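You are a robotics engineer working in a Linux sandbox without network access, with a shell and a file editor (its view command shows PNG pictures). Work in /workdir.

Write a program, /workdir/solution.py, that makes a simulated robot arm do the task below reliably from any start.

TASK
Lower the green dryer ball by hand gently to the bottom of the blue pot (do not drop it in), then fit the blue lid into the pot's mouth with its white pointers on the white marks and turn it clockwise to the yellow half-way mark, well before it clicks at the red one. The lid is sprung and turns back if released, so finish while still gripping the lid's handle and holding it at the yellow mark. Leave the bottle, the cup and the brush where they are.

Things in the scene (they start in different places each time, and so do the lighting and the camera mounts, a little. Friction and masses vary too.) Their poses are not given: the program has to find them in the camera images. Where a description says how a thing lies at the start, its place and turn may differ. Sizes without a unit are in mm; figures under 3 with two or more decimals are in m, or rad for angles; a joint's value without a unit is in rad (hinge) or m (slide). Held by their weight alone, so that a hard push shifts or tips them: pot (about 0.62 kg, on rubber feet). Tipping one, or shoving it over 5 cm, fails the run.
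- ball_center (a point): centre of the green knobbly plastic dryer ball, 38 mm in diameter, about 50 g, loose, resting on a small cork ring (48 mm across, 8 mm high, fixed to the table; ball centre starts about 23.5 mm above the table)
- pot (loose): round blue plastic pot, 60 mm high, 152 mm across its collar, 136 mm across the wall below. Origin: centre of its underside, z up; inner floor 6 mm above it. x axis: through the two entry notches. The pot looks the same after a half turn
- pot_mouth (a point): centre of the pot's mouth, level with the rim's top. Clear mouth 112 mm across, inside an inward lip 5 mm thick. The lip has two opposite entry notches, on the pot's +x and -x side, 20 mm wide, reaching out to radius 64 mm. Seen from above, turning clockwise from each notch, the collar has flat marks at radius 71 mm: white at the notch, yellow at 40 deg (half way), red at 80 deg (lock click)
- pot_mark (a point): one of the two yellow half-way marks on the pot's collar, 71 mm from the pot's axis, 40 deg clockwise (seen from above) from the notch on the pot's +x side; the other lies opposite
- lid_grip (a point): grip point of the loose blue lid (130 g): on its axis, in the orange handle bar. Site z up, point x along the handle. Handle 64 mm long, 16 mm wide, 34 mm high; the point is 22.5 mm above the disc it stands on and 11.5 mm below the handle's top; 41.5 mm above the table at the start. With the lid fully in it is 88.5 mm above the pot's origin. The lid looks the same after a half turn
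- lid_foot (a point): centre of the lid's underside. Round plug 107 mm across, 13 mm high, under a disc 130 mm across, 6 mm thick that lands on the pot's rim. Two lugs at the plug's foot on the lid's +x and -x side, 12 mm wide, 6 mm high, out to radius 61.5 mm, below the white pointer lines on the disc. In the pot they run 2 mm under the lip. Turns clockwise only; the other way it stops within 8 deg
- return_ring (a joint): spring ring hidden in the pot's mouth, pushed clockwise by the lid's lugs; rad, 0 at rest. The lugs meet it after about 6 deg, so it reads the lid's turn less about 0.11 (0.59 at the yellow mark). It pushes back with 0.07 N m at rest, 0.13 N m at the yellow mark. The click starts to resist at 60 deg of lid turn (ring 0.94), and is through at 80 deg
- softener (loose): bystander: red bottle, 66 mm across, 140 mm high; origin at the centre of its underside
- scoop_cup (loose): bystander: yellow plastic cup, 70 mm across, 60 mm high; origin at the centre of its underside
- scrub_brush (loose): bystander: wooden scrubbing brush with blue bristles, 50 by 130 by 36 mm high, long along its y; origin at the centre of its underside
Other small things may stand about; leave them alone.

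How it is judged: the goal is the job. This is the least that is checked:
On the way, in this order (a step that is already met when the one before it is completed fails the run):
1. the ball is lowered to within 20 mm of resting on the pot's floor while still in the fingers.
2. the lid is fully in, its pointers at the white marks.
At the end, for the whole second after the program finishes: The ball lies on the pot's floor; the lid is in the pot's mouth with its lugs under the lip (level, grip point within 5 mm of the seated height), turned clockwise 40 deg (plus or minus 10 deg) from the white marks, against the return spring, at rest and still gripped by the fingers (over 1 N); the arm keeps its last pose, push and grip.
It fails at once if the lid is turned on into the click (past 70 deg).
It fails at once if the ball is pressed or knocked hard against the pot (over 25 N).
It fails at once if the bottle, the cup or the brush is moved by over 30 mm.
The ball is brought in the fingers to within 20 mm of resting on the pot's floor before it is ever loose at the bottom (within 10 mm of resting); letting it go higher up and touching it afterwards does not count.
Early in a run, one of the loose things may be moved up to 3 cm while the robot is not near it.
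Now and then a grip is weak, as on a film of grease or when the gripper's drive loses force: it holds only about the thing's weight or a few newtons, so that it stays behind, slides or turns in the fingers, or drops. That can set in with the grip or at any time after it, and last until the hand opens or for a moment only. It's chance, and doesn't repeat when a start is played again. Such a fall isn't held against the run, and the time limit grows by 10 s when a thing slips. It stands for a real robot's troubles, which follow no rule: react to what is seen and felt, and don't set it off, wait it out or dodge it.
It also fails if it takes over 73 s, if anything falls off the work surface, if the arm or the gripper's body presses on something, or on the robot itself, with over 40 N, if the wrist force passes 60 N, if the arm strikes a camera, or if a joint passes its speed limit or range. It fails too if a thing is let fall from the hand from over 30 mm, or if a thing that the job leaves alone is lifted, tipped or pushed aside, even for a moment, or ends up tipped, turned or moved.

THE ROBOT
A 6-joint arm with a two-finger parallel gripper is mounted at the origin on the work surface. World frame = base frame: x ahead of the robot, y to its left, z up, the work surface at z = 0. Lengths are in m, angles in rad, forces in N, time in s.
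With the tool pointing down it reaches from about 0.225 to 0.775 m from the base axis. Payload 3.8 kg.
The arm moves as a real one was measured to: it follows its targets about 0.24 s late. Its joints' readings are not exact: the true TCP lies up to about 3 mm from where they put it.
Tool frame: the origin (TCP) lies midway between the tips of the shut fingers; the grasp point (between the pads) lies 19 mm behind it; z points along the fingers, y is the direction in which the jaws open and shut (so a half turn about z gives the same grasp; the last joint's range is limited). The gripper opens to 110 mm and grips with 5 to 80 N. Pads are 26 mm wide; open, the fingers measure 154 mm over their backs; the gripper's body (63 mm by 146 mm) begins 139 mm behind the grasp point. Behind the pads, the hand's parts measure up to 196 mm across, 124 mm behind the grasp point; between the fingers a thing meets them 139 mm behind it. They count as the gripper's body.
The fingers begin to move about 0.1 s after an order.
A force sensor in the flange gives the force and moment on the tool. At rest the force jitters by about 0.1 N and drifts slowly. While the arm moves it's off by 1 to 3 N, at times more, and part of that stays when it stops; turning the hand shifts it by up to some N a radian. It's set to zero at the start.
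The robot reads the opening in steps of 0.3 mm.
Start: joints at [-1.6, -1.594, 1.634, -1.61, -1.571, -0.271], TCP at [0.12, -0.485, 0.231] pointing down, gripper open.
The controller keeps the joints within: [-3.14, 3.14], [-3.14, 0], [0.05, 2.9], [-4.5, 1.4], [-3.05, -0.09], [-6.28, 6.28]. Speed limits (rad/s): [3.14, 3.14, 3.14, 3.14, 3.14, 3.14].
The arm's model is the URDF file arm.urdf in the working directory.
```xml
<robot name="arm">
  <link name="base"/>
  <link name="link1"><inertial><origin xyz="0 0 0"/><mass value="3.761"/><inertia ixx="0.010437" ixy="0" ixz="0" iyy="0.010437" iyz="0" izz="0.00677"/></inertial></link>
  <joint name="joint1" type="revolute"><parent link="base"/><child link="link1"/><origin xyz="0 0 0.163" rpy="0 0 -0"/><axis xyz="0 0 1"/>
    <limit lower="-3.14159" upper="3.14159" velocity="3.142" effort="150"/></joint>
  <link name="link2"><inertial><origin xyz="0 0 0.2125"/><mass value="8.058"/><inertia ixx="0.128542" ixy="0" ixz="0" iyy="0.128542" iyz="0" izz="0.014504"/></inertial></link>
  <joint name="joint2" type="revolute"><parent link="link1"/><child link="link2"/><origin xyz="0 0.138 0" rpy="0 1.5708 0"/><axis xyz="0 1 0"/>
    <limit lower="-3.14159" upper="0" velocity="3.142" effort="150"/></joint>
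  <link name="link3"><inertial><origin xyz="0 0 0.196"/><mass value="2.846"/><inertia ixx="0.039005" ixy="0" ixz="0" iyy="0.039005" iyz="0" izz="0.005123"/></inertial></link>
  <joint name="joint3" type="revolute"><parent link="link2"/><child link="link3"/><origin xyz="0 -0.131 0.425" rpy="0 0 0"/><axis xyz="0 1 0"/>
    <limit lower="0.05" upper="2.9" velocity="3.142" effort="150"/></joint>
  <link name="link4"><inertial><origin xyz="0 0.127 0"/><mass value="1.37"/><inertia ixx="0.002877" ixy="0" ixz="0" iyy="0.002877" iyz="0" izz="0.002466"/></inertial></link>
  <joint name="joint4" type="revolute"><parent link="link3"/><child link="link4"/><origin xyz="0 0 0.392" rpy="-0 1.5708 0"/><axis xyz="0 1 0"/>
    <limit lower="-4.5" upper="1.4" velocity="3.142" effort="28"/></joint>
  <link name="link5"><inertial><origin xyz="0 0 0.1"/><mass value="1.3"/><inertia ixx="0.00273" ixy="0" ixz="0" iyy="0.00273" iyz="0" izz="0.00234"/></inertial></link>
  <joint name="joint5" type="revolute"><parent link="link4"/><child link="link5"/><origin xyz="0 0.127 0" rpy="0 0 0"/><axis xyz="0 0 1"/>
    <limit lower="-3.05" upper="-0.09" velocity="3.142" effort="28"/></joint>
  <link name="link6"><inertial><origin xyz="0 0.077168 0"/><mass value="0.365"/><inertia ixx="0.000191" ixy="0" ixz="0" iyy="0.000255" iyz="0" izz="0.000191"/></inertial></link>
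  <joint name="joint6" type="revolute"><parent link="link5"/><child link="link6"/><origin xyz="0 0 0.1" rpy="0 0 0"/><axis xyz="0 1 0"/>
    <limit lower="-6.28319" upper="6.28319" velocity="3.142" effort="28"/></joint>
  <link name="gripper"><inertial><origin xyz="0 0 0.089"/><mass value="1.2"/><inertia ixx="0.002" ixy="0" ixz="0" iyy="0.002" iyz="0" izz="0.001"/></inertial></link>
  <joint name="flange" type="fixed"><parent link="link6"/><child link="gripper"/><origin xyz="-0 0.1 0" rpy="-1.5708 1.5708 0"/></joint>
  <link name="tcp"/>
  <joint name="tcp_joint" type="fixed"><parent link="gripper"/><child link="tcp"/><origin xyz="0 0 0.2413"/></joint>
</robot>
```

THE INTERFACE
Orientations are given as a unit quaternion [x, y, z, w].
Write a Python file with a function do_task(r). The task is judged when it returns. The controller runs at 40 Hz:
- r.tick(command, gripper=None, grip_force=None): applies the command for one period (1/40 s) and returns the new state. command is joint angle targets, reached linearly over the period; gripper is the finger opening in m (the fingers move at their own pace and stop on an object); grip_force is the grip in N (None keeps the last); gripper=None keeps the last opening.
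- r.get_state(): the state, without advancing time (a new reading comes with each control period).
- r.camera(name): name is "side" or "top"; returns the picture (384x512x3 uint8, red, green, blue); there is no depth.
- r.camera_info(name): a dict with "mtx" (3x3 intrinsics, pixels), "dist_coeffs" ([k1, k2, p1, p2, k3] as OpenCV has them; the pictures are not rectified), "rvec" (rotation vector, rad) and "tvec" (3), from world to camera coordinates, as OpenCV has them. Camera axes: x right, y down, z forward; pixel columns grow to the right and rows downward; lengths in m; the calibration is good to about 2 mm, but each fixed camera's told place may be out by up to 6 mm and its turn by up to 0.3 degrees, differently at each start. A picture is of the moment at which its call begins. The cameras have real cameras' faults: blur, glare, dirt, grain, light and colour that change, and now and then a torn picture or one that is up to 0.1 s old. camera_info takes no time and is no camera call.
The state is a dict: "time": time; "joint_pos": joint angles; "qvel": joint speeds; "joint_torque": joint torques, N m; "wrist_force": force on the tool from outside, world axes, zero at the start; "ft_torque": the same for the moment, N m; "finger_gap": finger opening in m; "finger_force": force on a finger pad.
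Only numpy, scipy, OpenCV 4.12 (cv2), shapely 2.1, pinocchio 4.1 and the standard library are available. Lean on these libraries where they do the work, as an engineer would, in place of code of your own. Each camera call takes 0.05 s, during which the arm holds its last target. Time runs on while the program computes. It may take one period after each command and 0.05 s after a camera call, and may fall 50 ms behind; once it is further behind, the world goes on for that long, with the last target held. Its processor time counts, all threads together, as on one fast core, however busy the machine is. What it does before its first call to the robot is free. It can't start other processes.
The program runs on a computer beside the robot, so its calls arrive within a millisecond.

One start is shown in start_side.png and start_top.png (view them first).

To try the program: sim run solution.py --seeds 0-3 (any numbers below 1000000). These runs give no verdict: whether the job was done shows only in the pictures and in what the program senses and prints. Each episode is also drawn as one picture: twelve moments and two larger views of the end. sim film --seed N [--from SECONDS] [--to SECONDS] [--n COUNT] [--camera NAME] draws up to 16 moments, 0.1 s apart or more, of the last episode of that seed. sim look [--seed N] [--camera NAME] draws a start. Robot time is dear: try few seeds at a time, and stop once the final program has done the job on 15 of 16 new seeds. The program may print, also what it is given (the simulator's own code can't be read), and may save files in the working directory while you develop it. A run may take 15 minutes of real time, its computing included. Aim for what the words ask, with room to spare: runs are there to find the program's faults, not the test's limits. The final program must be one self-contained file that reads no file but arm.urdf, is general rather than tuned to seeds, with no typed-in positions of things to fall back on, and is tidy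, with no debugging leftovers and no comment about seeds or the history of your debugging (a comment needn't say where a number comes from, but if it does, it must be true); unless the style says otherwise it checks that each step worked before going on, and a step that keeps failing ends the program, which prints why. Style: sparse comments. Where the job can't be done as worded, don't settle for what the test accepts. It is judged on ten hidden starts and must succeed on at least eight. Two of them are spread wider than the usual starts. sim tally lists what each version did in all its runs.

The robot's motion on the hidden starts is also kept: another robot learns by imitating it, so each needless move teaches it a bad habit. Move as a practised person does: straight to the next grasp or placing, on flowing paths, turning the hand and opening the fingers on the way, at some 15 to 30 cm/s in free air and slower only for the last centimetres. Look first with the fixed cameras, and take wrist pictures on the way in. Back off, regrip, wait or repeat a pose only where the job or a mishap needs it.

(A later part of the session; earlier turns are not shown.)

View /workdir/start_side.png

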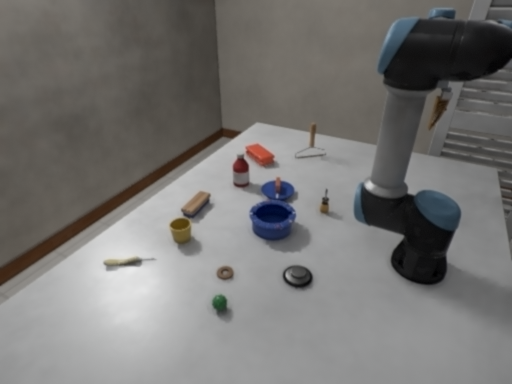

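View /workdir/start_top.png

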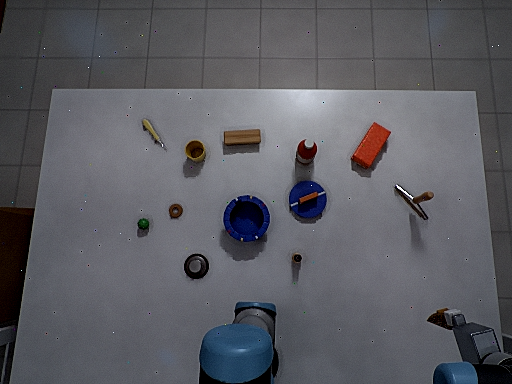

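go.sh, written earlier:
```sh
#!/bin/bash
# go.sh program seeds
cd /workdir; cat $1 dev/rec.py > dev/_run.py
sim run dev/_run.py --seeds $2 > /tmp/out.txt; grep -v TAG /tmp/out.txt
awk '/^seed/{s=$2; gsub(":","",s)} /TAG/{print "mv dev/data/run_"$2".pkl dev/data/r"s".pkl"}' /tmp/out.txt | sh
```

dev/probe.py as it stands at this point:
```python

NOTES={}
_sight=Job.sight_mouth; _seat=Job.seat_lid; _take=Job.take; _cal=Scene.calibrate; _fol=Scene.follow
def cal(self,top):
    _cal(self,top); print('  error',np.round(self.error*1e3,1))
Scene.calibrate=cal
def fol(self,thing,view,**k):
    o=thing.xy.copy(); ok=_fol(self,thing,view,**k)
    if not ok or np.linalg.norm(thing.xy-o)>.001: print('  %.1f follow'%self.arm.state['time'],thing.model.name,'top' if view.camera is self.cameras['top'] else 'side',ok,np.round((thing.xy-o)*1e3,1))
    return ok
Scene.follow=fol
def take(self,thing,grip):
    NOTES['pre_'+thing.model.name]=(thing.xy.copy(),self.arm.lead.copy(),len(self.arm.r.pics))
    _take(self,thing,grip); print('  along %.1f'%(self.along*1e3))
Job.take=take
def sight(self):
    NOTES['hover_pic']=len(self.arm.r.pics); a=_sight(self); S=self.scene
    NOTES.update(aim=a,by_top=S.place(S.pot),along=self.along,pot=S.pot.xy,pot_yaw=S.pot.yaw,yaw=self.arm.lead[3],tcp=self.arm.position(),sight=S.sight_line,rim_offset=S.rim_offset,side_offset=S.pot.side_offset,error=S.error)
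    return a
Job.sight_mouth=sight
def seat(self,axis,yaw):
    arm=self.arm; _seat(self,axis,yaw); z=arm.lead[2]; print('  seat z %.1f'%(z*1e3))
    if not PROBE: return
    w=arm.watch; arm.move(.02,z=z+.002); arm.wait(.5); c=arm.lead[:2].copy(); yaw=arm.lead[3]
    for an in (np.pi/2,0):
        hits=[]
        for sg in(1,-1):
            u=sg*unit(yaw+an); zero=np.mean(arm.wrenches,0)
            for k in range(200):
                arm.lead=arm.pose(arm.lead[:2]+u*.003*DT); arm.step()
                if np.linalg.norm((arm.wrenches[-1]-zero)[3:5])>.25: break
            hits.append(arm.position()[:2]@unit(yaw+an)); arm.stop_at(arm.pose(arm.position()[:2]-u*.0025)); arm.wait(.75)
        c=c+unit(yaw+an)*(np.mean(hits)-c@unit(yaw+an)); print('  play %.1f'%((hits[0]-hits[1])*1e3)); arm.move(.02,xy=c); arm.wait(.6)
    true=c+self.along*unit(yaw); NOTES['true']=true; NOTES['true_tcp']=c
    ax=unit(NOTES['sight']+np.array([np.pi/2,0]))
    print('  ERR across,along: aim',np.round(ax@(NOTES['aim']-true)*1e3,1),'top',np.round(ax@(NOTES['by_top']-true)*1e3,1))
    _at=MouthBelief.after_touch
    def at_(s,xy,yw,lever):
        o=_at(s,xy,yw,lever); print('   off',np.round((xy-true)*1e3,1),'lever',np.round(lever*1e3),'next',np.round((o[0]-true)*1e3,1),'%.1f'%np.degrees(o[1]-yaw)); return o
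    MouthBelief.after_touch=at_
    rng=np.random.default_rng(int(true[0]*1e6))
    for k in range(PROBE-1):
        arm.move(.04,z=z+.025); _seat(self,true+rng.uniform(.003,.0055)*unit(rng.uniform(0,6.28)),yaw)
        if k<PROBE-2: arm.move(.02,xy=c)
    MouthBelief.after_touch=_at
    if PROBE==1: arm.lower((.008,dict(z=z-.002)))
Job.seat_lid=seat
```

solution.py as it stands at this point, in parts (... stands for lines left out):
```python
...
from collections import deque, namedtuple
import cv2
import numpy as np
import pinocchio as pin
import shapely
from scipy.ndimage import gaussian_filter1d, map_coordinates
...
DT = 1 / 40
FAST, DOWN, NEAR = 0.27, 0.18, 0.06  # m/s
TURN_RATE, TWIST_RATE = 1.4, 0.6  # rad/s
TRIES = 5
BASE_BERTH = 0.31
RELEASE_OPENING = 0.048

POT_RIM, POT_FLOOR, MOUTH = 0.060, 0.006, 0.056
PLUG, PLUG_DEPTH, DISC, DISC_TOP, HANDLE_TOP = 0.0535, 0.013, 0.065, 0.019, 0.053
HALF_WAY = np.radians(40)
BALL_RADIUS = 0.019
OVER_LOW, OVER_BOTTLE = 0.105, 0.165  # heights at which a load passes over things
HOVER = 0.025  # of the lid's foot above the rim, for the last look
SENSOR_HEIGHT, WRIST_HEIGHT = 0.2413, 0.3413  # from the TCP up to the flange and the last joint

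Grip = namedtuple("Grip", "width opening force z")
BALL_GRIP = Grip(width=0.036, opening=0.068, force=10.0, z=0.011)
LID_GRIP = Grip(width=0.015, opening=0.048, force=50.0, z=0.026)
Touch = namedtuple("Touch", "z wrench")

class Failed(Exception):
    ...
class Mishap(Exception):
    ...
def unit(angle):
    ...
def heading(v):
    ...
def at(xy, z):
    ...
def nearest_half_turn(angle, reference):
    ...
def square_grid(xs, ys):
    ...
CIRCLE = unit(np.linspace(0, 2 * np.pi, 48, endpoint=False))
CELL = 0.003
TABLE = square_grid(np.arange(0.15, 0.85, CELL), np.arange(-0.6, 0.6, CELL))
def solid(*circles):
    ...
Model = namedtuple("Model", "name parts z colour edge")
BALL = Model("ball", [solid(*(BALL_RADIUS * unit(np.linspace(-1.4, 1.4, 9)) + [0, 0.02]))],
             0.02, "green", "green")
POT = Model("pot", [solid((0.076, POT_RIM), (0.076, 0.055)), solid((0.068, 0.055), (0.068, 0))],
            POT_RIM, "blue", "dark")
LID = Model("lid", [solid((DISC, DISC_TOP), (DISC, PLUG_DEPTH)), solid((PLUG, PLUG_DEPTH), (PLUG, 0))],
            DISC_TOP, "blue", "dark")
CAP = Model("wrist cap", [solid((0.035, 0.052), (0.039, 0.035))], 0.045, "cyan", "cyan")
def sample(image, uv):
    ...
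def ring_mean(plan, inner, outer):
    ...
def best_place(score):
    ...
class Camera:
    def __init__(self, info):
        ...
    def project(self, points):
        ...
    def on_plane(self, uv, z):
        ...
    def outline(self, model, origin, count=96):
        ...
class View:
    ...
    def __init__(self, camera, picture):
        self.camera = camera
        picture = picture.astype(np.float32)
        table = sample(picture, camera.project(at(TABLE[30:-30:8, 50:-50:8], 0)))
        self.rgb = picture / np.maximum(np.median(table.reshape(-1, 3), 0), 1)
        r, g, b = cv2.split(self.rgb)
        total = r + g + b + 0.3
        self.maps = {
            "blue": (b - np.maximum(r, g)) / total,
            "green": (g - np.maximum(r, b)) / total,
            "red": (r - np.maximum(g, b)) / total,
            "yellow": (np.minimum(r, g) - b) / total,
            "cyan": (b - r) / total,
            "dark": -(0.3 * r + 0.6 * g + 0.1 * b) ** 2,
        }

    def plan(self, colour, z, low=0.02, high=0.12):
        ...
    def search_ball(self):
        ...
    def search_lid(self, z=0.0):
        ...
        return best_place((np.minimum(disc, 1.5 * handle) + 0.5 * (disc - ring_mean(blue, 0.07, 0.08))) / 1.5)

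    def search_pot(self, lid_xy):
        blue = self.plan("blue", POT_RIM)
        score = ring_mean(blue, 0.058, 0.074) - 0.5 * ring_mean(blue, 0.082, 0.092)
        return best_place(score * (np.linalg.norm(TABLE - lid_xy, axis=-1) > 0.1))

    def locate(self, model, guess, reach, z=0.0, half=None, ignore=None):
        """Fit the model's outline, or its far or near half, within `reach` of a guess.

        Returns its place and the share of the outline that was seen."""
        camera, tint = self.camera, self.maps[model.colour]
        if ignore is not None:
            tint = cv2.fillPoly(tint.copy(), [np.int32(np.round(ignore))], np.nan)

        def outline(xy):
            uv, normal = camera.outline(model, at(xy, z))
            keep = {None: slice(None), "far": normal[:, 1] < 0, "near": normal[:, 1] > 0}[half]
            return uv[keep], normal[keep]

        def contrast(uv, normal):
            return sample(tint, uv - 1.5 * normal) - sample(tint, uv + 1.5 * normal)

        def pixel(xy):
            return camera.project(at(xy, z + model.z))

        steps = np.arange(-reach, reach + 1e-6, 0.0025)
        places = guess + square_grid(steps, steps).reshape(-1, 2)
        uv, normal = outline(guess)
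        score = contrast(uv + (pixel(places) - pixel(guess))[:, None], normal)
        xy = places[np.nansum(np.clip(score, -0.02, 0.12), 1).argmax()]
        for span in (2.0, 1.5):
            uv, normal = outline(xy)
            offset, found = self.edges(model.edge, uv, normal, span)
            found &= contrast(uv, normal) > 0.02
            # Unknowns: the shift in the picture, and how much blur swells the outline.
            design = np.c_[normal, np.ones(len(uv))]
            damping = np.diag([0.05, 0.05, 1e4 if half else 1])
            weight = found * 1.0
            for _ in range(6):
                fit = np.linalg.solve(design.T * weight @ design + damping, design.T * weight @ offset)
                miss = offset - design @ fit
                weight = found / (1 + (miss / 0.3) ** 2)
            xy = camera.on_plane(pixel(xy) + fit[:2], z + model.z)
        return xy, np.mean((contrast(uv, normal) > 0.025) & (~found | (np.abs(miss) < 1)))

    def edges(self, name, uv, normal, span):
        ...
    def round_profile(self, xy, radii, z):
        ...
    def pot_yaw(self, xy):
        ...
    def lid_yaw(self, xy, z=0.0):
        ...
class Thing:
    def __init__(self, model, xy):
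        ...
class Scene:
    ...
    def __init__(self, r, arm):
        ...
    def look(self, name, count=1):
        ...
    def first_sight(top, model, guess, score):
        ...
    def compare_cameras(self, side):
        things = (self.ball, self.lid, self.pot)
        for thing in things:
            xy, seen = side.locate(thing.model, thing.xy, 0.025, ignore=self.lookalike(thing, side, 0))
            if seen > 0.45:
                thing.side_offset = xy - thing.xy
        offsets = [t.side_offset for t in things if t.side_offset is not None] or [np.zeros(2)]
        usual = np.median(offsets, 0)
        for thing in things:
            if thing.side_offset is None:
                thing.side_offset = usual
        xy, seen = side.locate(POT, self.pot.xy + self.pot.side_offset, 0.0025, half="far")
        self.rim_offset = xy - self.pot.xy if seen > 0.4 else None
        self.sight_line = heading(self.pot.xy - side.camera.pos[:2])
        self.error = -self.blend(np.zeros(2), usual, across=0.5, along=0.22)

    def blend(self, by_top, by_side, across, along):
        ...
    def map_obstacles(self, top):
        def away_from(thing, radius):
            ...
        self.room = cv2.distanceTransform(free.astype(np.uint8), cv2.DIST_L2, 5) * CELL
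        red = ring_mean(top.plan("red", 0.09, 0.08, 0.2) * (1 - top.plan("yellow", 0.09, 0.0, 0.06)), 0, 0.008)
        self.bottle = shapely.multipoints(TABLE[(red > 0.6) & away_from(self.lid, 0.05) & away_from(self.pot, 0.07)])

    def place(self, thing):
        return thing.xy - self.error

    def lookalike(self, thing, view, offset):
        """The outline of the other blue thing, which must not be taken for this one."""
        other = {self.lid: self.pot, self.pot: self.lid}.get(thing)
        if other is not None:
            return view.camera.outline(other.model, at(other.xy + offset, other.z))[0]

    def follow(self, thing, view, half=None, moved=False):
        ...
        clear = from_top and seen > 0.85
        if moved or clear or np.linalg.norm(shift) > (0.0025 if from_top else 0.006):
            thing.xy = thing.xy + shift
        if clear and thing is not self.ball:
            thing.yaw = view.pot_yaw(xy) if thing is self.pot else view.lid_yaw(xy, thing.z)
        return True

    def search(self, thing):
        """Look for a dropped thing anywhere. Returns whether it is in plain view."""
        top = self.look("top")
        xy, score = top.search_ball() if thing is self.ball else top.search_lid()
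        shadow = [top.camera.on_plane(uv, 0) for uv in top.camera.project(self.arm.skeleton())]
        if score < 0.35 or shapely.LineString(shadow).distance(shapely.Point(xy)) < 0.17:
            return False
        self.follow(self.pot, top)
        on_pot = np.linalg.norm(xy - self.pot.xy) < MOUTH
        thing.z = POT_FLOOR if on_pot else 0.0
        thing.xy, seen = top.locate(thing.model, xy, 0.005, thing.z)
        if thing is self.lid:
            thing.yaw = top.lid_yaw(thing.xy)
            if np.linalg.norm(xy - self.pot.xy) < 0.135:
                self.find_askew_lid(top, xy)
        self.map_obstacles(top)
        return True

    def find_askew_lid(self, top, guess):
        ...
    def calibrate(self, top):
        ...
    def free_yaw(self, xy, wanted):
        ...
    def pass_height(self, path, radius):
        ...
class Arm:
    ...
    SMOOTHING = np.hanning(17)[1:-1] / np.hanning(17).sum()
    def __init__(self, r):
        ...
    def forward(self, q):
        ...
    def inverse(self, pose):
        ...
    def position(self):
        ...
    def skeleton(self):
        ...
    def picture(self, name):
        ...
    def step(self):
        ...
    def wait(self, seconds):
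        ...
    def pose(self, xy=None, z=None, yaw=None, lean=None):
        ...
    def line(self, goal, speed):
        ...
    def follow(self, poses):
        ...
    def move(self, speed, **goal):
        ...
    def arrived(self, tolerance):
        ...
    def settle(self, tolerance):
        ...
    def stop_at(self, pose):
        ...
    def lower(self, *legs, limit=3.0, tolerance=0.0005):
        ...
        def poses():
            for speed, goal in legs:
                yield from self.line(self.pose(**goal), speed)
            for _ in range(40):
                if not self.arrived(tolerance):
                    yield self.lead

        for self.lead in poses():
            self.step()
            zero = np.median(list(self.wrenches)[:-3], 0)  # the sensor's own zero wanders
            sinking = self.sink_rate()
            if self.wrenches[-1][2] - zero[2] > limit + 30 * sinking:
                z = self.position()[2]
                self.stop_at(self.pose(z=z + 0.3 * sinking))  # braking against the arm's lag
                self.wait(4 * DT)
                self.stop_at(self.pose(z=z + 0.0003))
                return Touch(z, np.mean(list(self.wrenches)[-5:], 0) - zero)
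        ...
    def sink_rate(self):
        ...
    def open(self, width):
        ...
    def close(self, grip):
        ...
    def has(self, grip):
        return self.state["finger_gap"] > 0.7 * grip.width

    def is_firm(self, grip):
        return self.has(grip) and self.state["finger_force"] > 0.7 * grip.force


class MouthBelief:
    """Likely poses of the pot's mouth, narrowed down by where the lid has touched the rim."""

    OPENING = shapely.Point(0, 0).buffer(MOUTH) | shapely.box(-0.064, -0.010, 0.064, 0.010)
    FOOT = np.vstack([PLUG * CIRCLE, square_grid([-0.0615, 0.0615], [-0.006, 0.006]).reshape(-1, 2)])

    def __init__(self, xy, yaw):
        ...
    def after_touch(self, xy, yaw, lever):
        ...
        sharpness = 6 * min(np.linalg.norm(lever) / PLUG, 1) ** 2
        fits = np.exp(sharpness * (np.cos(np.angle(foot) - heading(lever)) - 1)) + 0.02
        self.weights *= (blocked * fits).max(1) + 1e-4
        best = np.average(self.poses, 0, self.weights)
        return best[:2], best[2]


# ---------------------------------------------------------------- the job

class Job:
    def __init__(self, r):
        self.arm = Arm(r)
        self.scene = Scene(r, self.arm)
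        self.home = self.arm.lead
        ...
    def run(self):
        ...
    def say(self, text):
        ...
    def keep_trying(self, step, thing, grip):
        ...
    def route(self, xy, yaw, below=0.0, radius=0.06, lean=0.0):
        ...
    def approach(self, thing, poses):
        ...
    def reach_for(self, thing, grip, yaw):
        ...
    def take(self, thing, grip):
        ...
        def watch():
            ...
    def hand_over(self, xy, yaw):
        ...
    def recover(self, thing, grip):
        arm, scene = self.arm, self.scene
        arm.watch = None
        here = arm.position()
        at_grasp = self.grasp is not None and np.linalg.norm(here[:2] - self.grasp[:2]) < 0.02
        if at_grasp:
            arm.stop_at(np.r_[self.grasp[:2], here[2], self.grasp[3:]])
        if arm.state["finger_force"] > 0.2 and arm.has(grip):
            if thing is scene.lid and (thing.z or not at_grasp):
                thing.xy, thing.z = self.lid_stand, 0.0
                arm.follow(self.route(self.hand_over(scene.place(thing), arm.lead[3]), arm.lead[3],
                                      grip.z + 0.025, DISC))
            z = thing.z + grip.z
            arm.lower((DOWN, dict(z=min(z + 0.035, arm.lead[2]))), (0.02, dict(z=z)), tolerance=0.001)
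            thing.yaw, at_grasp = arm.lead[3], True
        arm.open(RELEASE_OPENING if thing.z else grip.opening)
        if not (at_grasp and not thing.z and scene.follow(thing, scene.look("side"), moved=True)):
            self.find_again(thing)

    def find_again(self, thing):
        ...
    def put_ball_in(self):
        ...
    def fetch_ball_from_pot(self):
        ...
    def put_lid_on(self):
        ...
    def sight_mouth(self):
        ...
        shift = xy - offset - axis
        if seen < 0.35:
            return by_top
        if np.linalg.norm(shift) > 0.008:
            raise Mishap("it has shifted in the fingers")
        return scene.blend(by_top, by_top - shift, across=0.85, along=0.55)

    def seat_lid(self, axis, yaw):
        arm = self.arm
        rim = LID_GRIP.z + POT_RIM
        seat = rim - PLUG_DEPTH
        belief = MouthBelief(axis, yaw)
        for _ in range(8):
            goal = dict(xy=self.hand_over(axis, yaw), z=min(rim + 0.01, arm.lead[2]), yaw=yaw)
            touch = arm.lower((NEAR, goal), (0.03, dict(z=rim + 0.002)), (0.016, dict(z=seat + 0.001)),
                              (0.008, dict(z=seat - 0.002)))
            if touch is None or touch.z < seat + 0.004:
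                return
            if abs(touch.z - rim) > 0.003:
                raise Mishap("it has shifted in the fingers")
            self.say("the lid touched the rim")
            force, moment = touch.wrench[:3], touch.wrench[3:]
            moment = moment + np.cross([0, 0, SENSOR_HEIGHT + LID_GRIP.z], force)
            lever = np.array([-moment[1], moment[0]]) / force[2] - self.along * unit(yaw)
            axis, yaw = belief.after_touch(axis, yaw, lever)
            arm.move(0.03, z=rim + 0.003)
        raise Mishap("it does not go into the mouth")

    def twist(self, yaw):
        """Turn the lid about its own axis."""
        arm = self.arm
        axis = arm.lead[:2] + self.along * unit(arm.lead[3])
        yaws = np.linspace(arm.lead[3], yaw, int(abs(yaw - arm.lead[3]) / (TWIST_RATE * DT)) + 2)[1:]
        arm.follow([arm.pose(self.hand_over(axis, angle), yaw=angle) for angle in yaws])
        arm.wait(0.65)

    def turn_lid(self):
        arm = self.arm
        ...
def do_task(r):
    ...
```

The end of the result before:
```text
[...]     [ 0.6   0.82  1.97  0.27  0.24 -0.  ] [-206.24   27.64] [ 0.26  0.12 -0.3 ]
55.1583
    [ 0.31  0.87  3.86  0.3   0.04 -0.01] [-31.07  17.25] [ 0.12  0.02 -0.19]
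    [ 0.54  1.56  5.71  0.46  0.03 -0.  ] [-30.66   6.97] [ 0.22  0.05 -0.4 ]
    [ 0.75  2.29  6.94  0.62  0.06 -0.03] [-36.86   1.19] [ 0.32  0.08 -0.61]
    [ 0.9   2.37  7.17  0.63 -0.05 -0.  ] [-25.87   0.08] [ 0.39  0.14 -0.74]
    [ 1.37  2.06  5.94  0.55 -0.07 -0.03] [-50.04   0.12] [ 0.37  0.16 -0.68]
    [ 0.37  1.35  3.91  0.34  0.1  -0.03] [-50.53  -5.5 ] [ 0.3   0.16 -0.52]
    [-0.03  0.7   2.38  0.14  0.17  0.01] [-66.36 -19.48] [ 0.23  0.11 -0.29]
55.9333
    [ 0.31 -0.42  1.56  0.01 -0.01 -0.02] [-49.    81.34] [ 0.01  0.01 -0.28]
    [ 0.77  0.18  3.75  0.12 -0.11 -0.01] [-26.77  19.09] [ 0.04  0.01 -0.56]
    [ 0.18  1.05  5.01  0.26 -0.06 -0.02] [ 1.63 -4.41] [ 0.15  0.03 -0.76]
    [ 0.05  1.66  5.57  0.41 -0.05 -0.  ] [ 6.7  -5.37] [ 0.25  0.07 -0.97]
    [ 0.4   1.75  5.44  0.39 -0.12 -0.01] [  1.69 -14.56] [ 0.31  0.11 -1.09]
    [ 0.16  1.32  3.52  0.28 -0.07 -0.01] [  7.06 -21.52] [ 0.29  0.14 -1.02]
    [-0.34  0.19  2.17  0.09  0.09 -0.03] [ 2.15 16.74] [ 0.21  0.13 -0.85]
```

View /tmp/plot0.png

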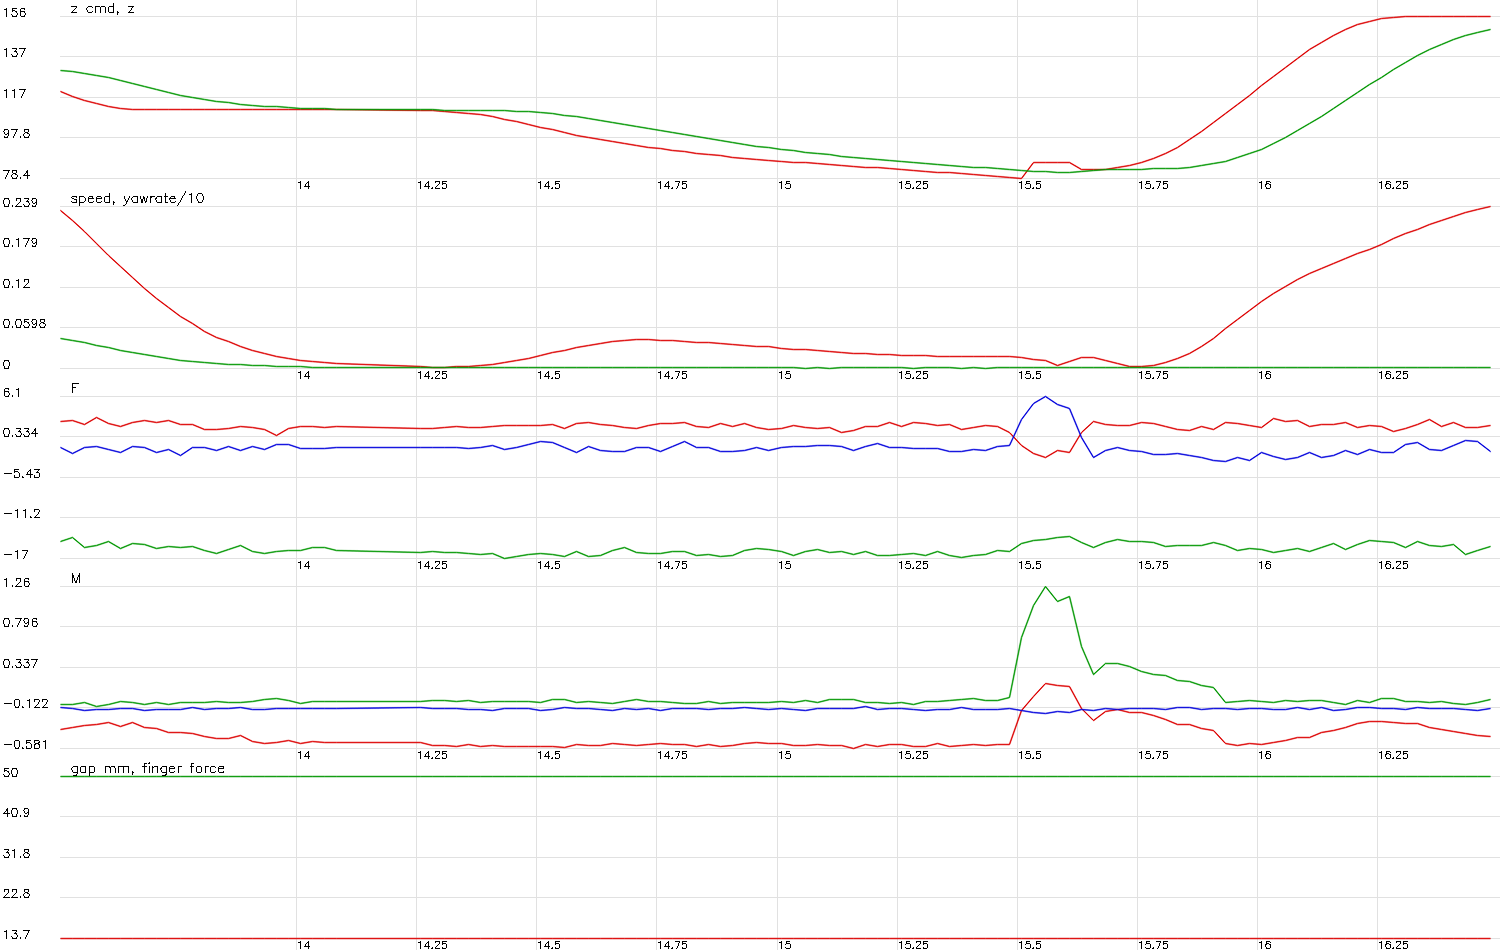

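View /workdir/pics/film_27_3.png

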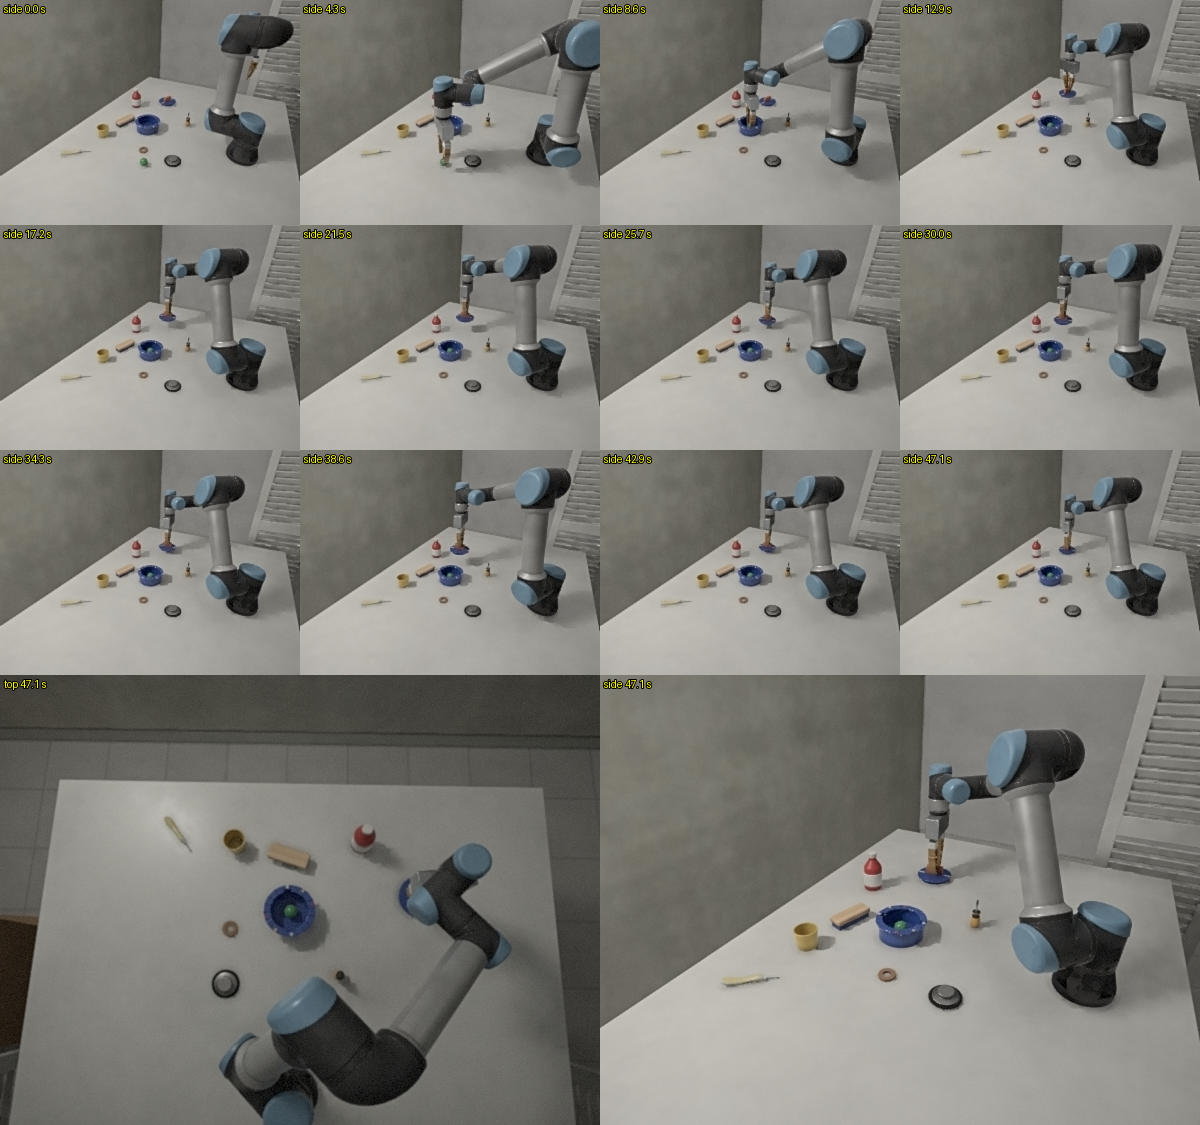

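```bash
cd /workdir; cat > dev/ed.py <<'E'
s=open('solution.py').read()
def rep(a,b):
    global s
    assert s.count(a)==1,(a,s.count(a)); s=s.replace(a,b)
def between(a,b,new):
    global s
    i=s.index(a); j=s.index(b,i); s=s[:i]+new+s[j:]
def save(): open('solution.py','w').write(s)
E
python3 - <<'E'
exec(open('dev/ed.py').read())
between("class MouthBelief","# ---------------------------------------------------------------- the job","")
between("    def seat_lid","    def twist",'''    def seat_lid(self, axis, yaw):
        """Lower the lid in; where it catches, ease it away from that side."""
        arm = self.arm
        rim = LID_GRIP.z + POT_RIM
        seat, height = rim - PLUG_DEPTH, rim + 0.01
        for _ in range(8):
            touch = arm.lower((NEAR, dict(xy=self.hand_over(axis, yaw), z=height, yaw=yaw)),
                              (0.03, dict(z=min(rim + 0.002, height))), (0.016, dict(z=seat + 0.001)),
                              (0.008, dict(z=seat - 0.002)))
            if touch is None or touch.z < seat + 0.003:
                return
            if touch.z > rim + 0.004:
                raise Mishap("it has shifted in the fingers")
            force, moment = touch.wrench[:3], touch.wrench[3:]
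            moment = moment + np.cross([0, 0, FOOT_LEVER], force)
            side = np.array([-moment[1], moment[0]]) / force[2] - self.along * unit(yaw)
            if touch.z > rim - 0.003:
                self.say("the lid caught on the rim")
                axis = axis - 0.0028 * unit(heading(side))
            else:
                self.say("a lug caught under the notch")
                axis = axis - 0.0017 * np.sign(side @ unit(yaw)) * unit(yaw)
            height = touch.z + 0.0035
        raise Mishap("it does not go into the mouth")

''')
rep("SENSOR_HEIGHT, WRIST_HEIGHT = 0.2413, 0.3413  # from the TCP up to the flange and the last joint",
"WRIST_HEIGHT = 0.3413  # from the TCP up to the last joint\nFOOT_LEVER = 0.35  # sensed moment per newton of sideways push on the lid's foot")
rep("half=None, ignore=None):","half=None, ignore=()):")
rep('''        camera, tint = self.camera, self.maps[model.colour]
        if ignore is not None:
            tint = cv2.fillPoly(tint.copy(), [np.int32(np.round(ignore))], np.nan)
''','''        camera, tint = self.camera, self.maps[model.colour].copy()
        for polygon in ignore:
            cv2.fillPoly(tint, [np.int32(np.round(polygon))], np.nan)
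''')
rep('''"blue": (b - np.maximum(r, g)) / total,
            "green": (g - np.maximum(r, b)) / total,''','''"blue": np.maximum((b - np.maximum(r, g)) / total, -0.02),
            "green": np.maximum((g - np.maximum(r, b)) / total, -0.02),''')
between("    def lookalike","    def search(self",'''    def lookalikes(self, thing, view, offset):
        """The outline of the other blue thing, which must not be taken for this one."""
        other = {self.lid: self.pot, self.pot: self.lid}.get(thing)
        return [view.camera.outline(other.model, at(other.xy + offset, other.z))[0]] if other else []

    def arm_outline(self):
        return shapely.LineString(self.cameras["top"].project(self.arm.skeleton())).buffer(28)

    def follow(self, thing, view, half=None):
        """Take note if a thing has been moved. Returns whether it was seen."""
        from_top = view.camera is self.cameras["top"]
        offset = 0 if from_top else thing.side_offset
        ignore = [] if half else self.lookalikes(thing, view, offset)
        if from_top:
            ignore.append(self.arm_outline().exterior.coords)
        xy, seen = view.locate(thing.model, thing.xy + offset, 0.04, thing.z, half, ignore)
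        shift = xy - offset - thing.xy
        if seen < 0.5:
            return False
        clear = from_top and seen > 0.85
        if clear or np.linalg.norm(shift) > (0.0025 if from_top else 0.006):
            thing.xy = thing.xy + shift
        if clear and thing is not self.ball:
            thing.yaw = view.pot_yaw(xy) if thing is self.pot else view.lid_yaw(xy, thing.z)
        return True

''')
rep("ignore=self.lookalike(thing","ignore=self.lookalikes(thing")
rep('''        shadow = [top.camera.on_plane(uv, 0) for uv in top.camera.project(self.arm.skeleton())]
        if score < 0.35 or shapely.LineString(shadow).distance(shapely.Point(xy)) < 0.17:
''','''        outline = shapely.Polygon(top.camera.outline(thing.model, at(xy, 0))[0])
        if score < 0.35 or self.arm_outline().distance(outline) < 3:
''')
rep(''', moved=True)''',')')
save()
p=open('dev/probe.py').read()
i=p.index("    _at=MouthBelief"); j=p.index("    if PROBE==1")
p=p[:i]+'''    rng=np.random.default_rng(int(true[0]*1e6)); lo=arm.lower
    def lower(*a,**k):
        t=lo(*a,**k)
        if t and t.z>.077:
            off=arm.lead[:2]-c; NOTES.setdefault('touches',[]).append((off,yaw,t.z,t.wrench,self.along)); print('   off',np.round(np.array([off@unit(yaw),off@unit(yaw+np.pi/2)])*1e3,1),'z %.1f'%(t.z*1e3))
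        return t
    arm.lower=lower
    for k in range(PROBE-1):
        arm.move(.04,z=z+.025); _seat(self,true+rng.uniform(.002,.0055)*unit(rng.uniform(0,6.28)),yaw); print('   in')
        if k<PROBE-2: arm.move(.02,xy=c)
    arm.lower=lo
'''+p[j:]
p=p.replace("NOTES['hover_pic']=len(self.arm.r.pics); a=_sight(self)","NOTES['hover_pic']=len(self.arm.r.pics); a=_sight(self)")
p=p.replace("    _cal(self,top); print('  error',np.round(self.error*1e3,1))","    _cal(self,top); NOTES.setdefault('cal',[]).append(len(self.arm.r.pics)-1); print('  error',np.round(self.error*1e3,1))")
open('dev/probe.py','w').write(p)
E
(cat solution.py; echo "PROBE=2"; cat dev/probe.py) > dev/p2.py; dev/go.sh dev/p2.py 3-8
```

```text
seed 3: ran (38.32 s, 0.14 s of it while the program computed)
  peaks (forces smoothed over 0.04 s; joint_speed as a share of its limit): {'wrist_N': 9.4, 'joint_speed': 0.4}
  printed:
      3.3 follow ball top False [0. 0.]
      error [-1.3  1. ]
      5.3 follow pot top True [-20.1   0.5]
      along 0.1
      error [2.2 0.7]
      8.7 s: ball set down in the pot
      10.3 follow lid top False [0. 0.]
      error [ 3.5 -0.2]
      along 0.3
     16.1 s: the lid caught on the rim
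     16.3 s: the lid caught on the rim
      seat z 74.1
      play 4.5
      play 16.0
      ERR across,along: aim [8.4 6.8] top [9.3 6.7]
       off [-1.7 -3.3] z 86.2
     31.8 s: the lid caught on the rim
       off [-1.8 -2.4] z 86.0
     31.9 s: the lid caught on the rim
       off [-0.6 -3. ] z 85.9
     32.7 s: the lid caught on the rim
       off [-0.8 -2.1] z 85.7
     32.8 s: the lid caught on the rim
       off [0.9 1.5] z 82.2
     33.8 s: a lug caught under the notch
       in
     35.2 s: lid in at the white marks
    MZ 0.12510718331371878
     37.0 s: done: holding the lid at the yellow mark
seed 4: ran (31.78 s, 0.13 s of it while the program computed)
  peaks (forces smoothed over 0.04 s; joint_speed as a share of its limit): {'wrist_N': 13.64, 'joint_speed': 0.4}
  printed:
      3.3 follow ball top False [0. 0.]
      error [-6.8 -0.1]
      5.3 follow pot top False [0. 0.]
      along 3.9
      6.2 follow pot top False [0. 0.]
      6.4 follow pot side True [-9.  15.6]
      error [-7.1  1.1]
      8.3 s: ball set down in the pot
      error [-7.6  4.6]
      along 1.8
      seat z 73.8
      play 5.0
      play 2.8
      ERR across,along: aim [0.7 0.6] top [ 0.5 -1.4]
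       off [-2.  -3.2] z 86.3
     26.2 s: the lid caught on the rim
       off [-1.4 -2.5] z 85.9
     26.3 s: the lid caught on the rim
       off [ 1.8 -2.9] z 85.9
     27.1 s: the lid caught on the rim
       in
     28.7 s: lid in at the white marks
    MZ 0.09598015066299645
     30.5 s: done: holding the lid at the yellow mark
seed 5: ran (37.21 s, 0.13 s of it while the program computed)
  peaks (forces smoothed over 0.04 s; joint_speed as a share of its limit): {'wrist_N': 10.82, 'joint_speed': 0.52}
  printed:
      error [-3.5  6. ]
      3.7 follow pot top True [ 18.6 -13.9]
      along 1.0
      error [-4.2  4.6]
      6.6 s: ball set down in the pot
      error [-3.9  0.6]
      along -3.8
     13.8 s: the lid caught on the rim
     14.5 s: the lid caught on the rim
     14.7 s: the lid caught on the rim
      seat z 73.7
      play 4.5
      play 16.0
      ERR across,along: aim [7.5 8.9] top [7.2 9. ]
       off [3.5 0.7] z 86.2
     30.7 s: the lid caught on the rim
       off [ 1.6 -1.3] z 85.7
     31.5 s: the lid caught on the rim
       off [ 0.9 -0.7] z 85.5
     31.6 s: the lid caught on the rim
       off [ 1.  -1.8] z 85.5
     32.4 s: the lid caught on the rim
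       off [ 0.5 -1. ] z 85.4
     32.5 s: the lid caught on the rim
       in
     34.1 s: lid in at the white marks
    MZ 0.06357052056479355
     35.9 s: done: holding the lid at the yellow mark
seed 6: ran (33.42 s, 0.12 s of it while the program computed)
  peaks (forces smoothed over 0.04 s; joint_speed as a share of its limit): {'wrist_N': 17.09, 'joint_speed': 0.49}
  printed:
      error [-1.   1.9]
      along -1.5
      4.8 follow pot top True [-17.4  -9.8]
      error [-4.   2.7]
      7.0 s: ball set down in the pot
      error [-6.6  3.2]
      along 2.6
      seat z 73.8
      play 15.8
      play 2.9
      ERR across,along: aim [ 5.  -5.2] top [ 2.  -6.2]
       off [ 1.7 -4.8] z 82.4
     28.9 s: a lug caught under the notch
       in
     30.3 s: lid in at the white marks
    MZ 0.25952217422113655
     32.1 s: done: holding the lid at the yellow mark
seed 7: ran (32.49 s, 0.17 s of it while the program computed)
  peaks (forces smoothed over 0.04 s; joint_speed as a share of its limit): {'wrist_N': 8.46, 'joint_speed': 0.5}
  printed:
      error [-6.3 -0. ]
      along 4.3
      error [-3.3  2.6]
      8.9 s: ball set down in the pot
      9.9 follow lid top False [0. 0.]
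      10.2 follow lid side True [22.5  9.2]
      error [-1.8  3.2]
      along -1.5
      seat z 73.7
      play 4.7
      play 2.8
      ERR across,along: aim [0.3 1.4] top [-0.3  2.1]
       off [-3.8 -2.8] z 85.9
     26.0 s: the lid caught on the rim
       off [-3.9 -1.9] z 85.5
     26.2 s: the lid caught on the rim
       off [-6. -2.] z 86.2
     26.9 s: the lid caught on the rim
       off [-5.2 -1.4] z 86.0
     27.0 s: the lid caught on the rim
       off [-1.4 -1.8] z 85.7
     27.8 s: the lid caught on the rim
       in
     29.4 s: lid in at the white marks
    MZ 0.1285970263483973
     31.2 s: done: holding the lid at the yellow mark
seed 8: ran (33.1 s, 0.12 s of it while the program computed)
  peaks (forces smoothed over 0.04 s; joint_speed as a share of its limit): {'wrist_N': 12.46, 'joint_speed': 0.42}
  printed:
      error [ 0.2 -1.6]
      4.0 follow pot top True [16.7  4.4]
      along 2.8
      error [-1.2 -1.3]
      7.6 s: ball set down in the pot
      8.9 follow lid top False [0. 0.]
      error [-0.8 -0.6]
      along -0.8
      seat z 74.0
      play 5.2
      play 2.8
      ERR across,along: aim [-0.1  2.1] top [2. 1.]
       off [-3.6  1.4] z 86.3
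     26.5 s: the lid caught on the rim
       off [-2.6  1.2] z 85.9
     26.6 s: the lid caught on the rim
       off [-3.2  2.3] z 86.3
     27.3 s: the lid caught on the rim
       off [-2.3  2.1] z 86.0
     27.4 s: the lid caught on the rim
       off [ 1.8 -0. ] z 81.3
     28.5 s: a lug caught under the notch
       off [ 1.2 -0. ] z 80.9
     28.6 s: a lug caught under the notch
       in
     30.0 s: lid in at the white marks
    MZ 0.1311007780708734
     31.8 s: done: holding the lid at the yellow mark
seed 3 drawn, picture: /workdir/pics/film_33_3.png
seed 4 drawn, picture: /workdir/pics/film_33_4.png
seed 5 drawn, picture: /workdir/pics/film_33_5.png
seed 6 drawn, picture: /workdir/pics/film_33_6.png
seed 7 drawn, picture: /workdir/pics/film_33_7.png
seed 8 drawn, picture: /workdir/pics/film_33_8.png
6 run
```

```bash
cd /workdir; python3 - <<'E'
exec(open('dev/ed.py').read())
rep('''                self.stop_at(self.pose(z=z + 0.0003))
''','''                self.stop_at(self.pose(z=z + 0.0006))
''')
rep('''        seat, height = rim - PLUG_DEPTH, rim + 0.01
        for _ in range(8):
            touch = arm.lower((NEAR, dict(xy=self.hand_over(axis, yaw), z=height, yaw=yaw)),
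                              (0.03, dict(z=min(rim + 0.002, height))), (0.016, dict(z=seat + 0.001)),
                              (0.008, dict(z=seat - 0.002)))
''','''        seat = rim - PLUG_DEPTH
        legs = [(NEAR, dict(xy=self.hand_over(axis, yaw), z=rim + 0.01, yaw=yaw)), (0.03, dict(z=rim + 0.002))]
        for _ in range(8):
            touch = arm.lower(*legs, (0.016, dict(z=seat + 0.001)), (0.008, dict(z=seat - 0.002)))
''')
rep('''            height = touch.z + 0.0035
''','''            arm.move(0.015, xy=self.hand_over(axis, yaw), z=touch.z + 0.0035)
            legs = []
''')
save()
p=open('dev/probe.py').read()
p=p.replace("arm=self.arm; _seat(self,axis,yaw)","arm=self.arm; zero=np.mean(list(arm.wrenches)[-4:],0); _seat(self,axis,yaw)")
p=p.replace("u=sg*unit(yaw+an); zero=np.mean(arm.wrenches,0)","u=sg*unit(yaw+an)")
p=p.replace("if np.linalg.norm((arm.wrenches[-1]-zero)[3:5])>.25: break","if (arm.wrenches[-1]-zero)[3:5]@[-u[1],u[0]]>.28: break")
p=p.replace("for an in (np.pi/2,0):","for an in (0,np.pi/2):").replace("-u*.0025","-u*.0018").replace("arm.wait(.75)","arm.wait(.3)").replace("arm.wait(.6)","arm.wait(.4)").replace("range(200)","range(100)")
open('dev/probe.py','w').write(p)
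E
(cat solution.py; echo "PROBE=1"; cat dev/probe.py) > dev/p2.py; dev/go.sh dev/p2.py 9-19 | grep -v -e drawn -e printed
```

```text
seed 9: ran (28.24 s, 0.14 s of it while the program computed)
  peaks (forces smoothed over 0.04 s; joint_speed as a share of its limit): {'wrist_N': 11.28, 'joint_speed': 0.38}
      error [5.5 7.4]
      4.4 follow pot top True [-13.2  19.8]
      along -5.7
      error [4.2 6.1]
      7.6 s: ball set down in the pot
      9.0 follow lid top False [0. 0.]
      error [4.6 4.2]
      along 1.5
     14.7 s: the lid caught on the rim
      seat z 74.4
      play 2.8
      play 5.3
      ERR across,along: aim [0.1 3.8] top [1.4 4. ]
     25.1 s: lid in at the white marks
    MZ 0.16804705178296273
     26.9 s: done: holding the lid at the yellow mark
seed 10: ran (28.62 s, 0.12 s of it while the program computed)
  peaks (forces smoothed over 0.04 s; joint_speed as a share of its limit): {'wrist_N': 9.7, 'joint_speed': 0.45}
      3.4 follow ball top False [0. 0.]
      error [-2.3 -1. ]
      along 0.4
      error [-3.  1.]
      9.5 s: ball set down in the pot
      10.6 follow lid top False [0. 0.]
      10.8 follow lid side True [-13.9  10.1]
      error [-1.   2.2]
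      along -1.8
      seat z 73.8
      play 2.8
      play 5.3
      ERR across,along: aim [0.8 1.3] top [1.6 1. ]
     25.5 s: lid in at the white marks
    MZ 0.18275844312664213
     27.3 s: done: holding the lid at the yellow mark
seed 11: ran (27.38 s, 0.13 s of it while the program computed)
  peaks (forces smoothed over 0.04 s; joint_speed as a share of its limit): {'wrist_N': 11.35, 'joint_speed': 0.53}
      2.0 follow ball top True [ 3.9 -1.2]
      error [-7.8  3.9]
      4.0 follow pot top True [  5.5 -21. ]
      along -0.1
      error [-9.7  3.3]
      7.6 s: ball set down in the pot
      8.9 follow lid top False [0. 0.]
      error [-11.7   0.9]
      along -0.6
     14.8 s: a lug caught under the notch
      seat z 74.0
      play 2.8
      play 5.3
      ERR across,along: aim [1.1 2. ] top [1.1 1. ]
     24.3 s: lid in at the white marks
    MZ 0.12431500469039614
     26.1 s: done: holding the lid at the yellow mark
seed 12: ran (27.48 s, 0.13 s of it while the program computed)
  peaks (forces smoothed over 0.04 s; joint_speed as a share of its limit): {'wrist_N': 13.09, 'joint_speed': 0.58}
      3.5 follow ball top False [0. 0.]
      error [-2.5  3.2]
      5.5 follow pot top True [20.   8.3]
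      along -0.9
      6.8 follow pot top False [0. 0.]
      error [-2.6  4.4]
      8.8 s: ball set down in the pot
      9.9 follow lid top False [0. 0.]
      error [-2.  6.]
      along -1.6
      seat z 73.9
      play 2.8
      play 5.3
      ERR across,along: aim [0.8 0.5] top [1.8 0.5]
     24.4 s: lid in at the white marks
    MZ 0.09648022488921221
     26.2 s: done: holding the lid at the yellow mark
seed 13: ran (32.35 s, 0.23 s of it while the program computed)
  peaks (forces smoothed over 0.04 s; joint_speed as a share of its limit): {'wrist_N': 9.77, 'joint_speed': 0.62}
      error [-1.4  5.5]
      along 0.7
      4.9 s: ball: the grip is weak
      5.2 follow ball side False [0. 0.]
      error [-0.2  5.7]
      along -1.0
      error [1.6 6.1]
     13.5 s: ball set down in the pot
      14.7 follow lid top False [0. 0.]
      14.9 follow lid side True [ 14.6 -20.2]
      error [2.9 5.9]
      along 0.9
      seat z 73.9
      play 2.9
      play 5.3
      ERR across,along: aim [-0.1  1.4] top [-1.1  0.8]
     29.2 s: lid in at the white marks
    MZ 0.21145565368877517
     31.1 s: done: holding the lid at the yellow mark
seed 14: ran (27.83 s, 0.13 s of it while the program computed)
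  peaks (forces smoothed over 0.04 s; joint_speed as a share of its limit): {'wrist_N': 5.24, 'joint_speed': 0.6}
      error [-1.9  9.1]
      along 3.4
      error [-3.3  9.3]
      7.7 s: ball set down in the pot
      8.9 follow lid top False [0. 0.]
      9.1 follow lid side True [-13.8   3.7]
      error [-6.6  8.7]
      along 3.2
     14.7 s: a lug caught under the notch
      seat z 74.4
      play 2.7
      play 5.3
      ERR across,along: aim [-1.9  1. ] top [-1.7  2.7]
     24.7 s: lid in at the white marks
    MZ 0.1108178471434666
     26.5 s: done: holding the lid at the yellow mark
seed 15: ran (27.27 s, 0.14 s of it while the program computed)
  peaks (forces smoothed over 0.04 s; joint_speed as a share of its limit): {'wrist_N': 16.76, 'joint_speed': 0.44}
      2.3 follow ball side False [0. 0.]
      error [0.7 4.3]
      4.0 follow pot top True [-12.1 -23.4]
      along -0.7
      error [-1.2  4.7]
      6.9 s: ball set down in the pot
      8.3 follow lid top False [0. 0.]
      error [-2.3  4.1]
      along 1.3
     14.3 s: a lug caught under the notch
      seat z 74.2
      play 2.8
      play 5.2
      ERR across,along: aim [0.2 2.3] top [0.1 1.2]
     24.1 s: lid in at the white marks
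    MZ 0.11415979620106456
     26.0 s: done: holding the lid at the yellow mark
seed 16: ran (27.11 s, 0.13 s of it while the program computed)
  peaks (forces smoothed over 0.04 s; joint_speed as a share of its limit): {'wrist_N': 14.38, 'joint_speed': 0.58}
      3.1 follow ball top False [0. 0.]
      error [-6.7 -3.8]
      5.1 follow pot top True [ 0.6 29.7]
      along 3.6
      error [-5.9 -2. ]
      8.4 s: ball set down in the pot
      9.5 follow lid top False [0. 0.]
      error [-4.  -2.6]
      along 1.1
      seat z 74.2
      play 2.7
      play 5.3
      ERR across,along: aim [0.9 1.6] top [0.8 2. ]
     24.0 s: lid in at the white marks
    MZ 0.15470333120740473
     25.8 s: done: holding the lid at the yellow mark
seed 17: ran (26.52 s, 0.12 s of it while the program computed)
  peaks (forces smoothed over 0.04 s; joint_speed as a share of its limit): {'wrist_N': 11.33, 'joint_speed': 0.56}
      error [-5.2 10.5]
      along -2.0
      error [-9.4 10.2]
      8.1 s: ball set down in the pot
      9.2 follow lid top True [15.2 16.1]
      error [-10.1   7.4]
      along 2.7
      seat z 73.8
      play 2.8
      play 5.3
      ERR across,along: aim [-0.3  2.5] top [-0.6  3.2]
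     23.4 s: lid in at the white marks
    MZ 0.13590824535521986
     25.2 s: done: holding the lid at the yellow mark
seed 18: ran (25.23 s, 0.13 s of it while the program computed)
  peaks (forces smoothed over 0.04 s; joint_speed as a share of its limit): {'wrist_N': 16.04, 'joint_speed': 0.45}
      error [-2.2  6.3]
      along 1.3
      error [-3.3  4.2]
      7.0 s: ball set down in the pot
      8.1 follow lid top False [0. 0.]
      8.4 follow lid side True [16.1 -2.1]
      error [-3.7  0.9]
      along 0.7
      seat z 74.1
      play 2.8
      play 5.3
      ERR across,along: aim [0.5 1.3] top [ 1.  -1.4]
     22.1 s: lid in at the white marks
    MZ 0.1189749533590841
     23.9 s: done: holding the lid at the yellow mark
seed 19: ran (26.64 s, 0.12 s of it while the program computed)
  peaks (forces smoothed over 0.04 s; joint_speed as a share of its limit): {'wrist_N': 7.98, 'joint_speed': 0.27}
      error [4.5 9.2]
      along -8.1
      error [1.8 8.2]
      7.0 s: ball set down in the pot
      8.5 follow lid top False [0. 0.]
      8.7 follow lid side True [-28.6   0.6]
      error [-1.5  7. ]
      along -0.3
      seat z 74.0
      play 2.8
      play 5.3
      ERR across,along: aim [0.2 0.5] top [ 0.6 -0.1]
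     23.5 s: lid in at the white marks
    MZ 0.13785054439223238
     25.3 s: done: holding the lid at the yellow mark
11 run
```

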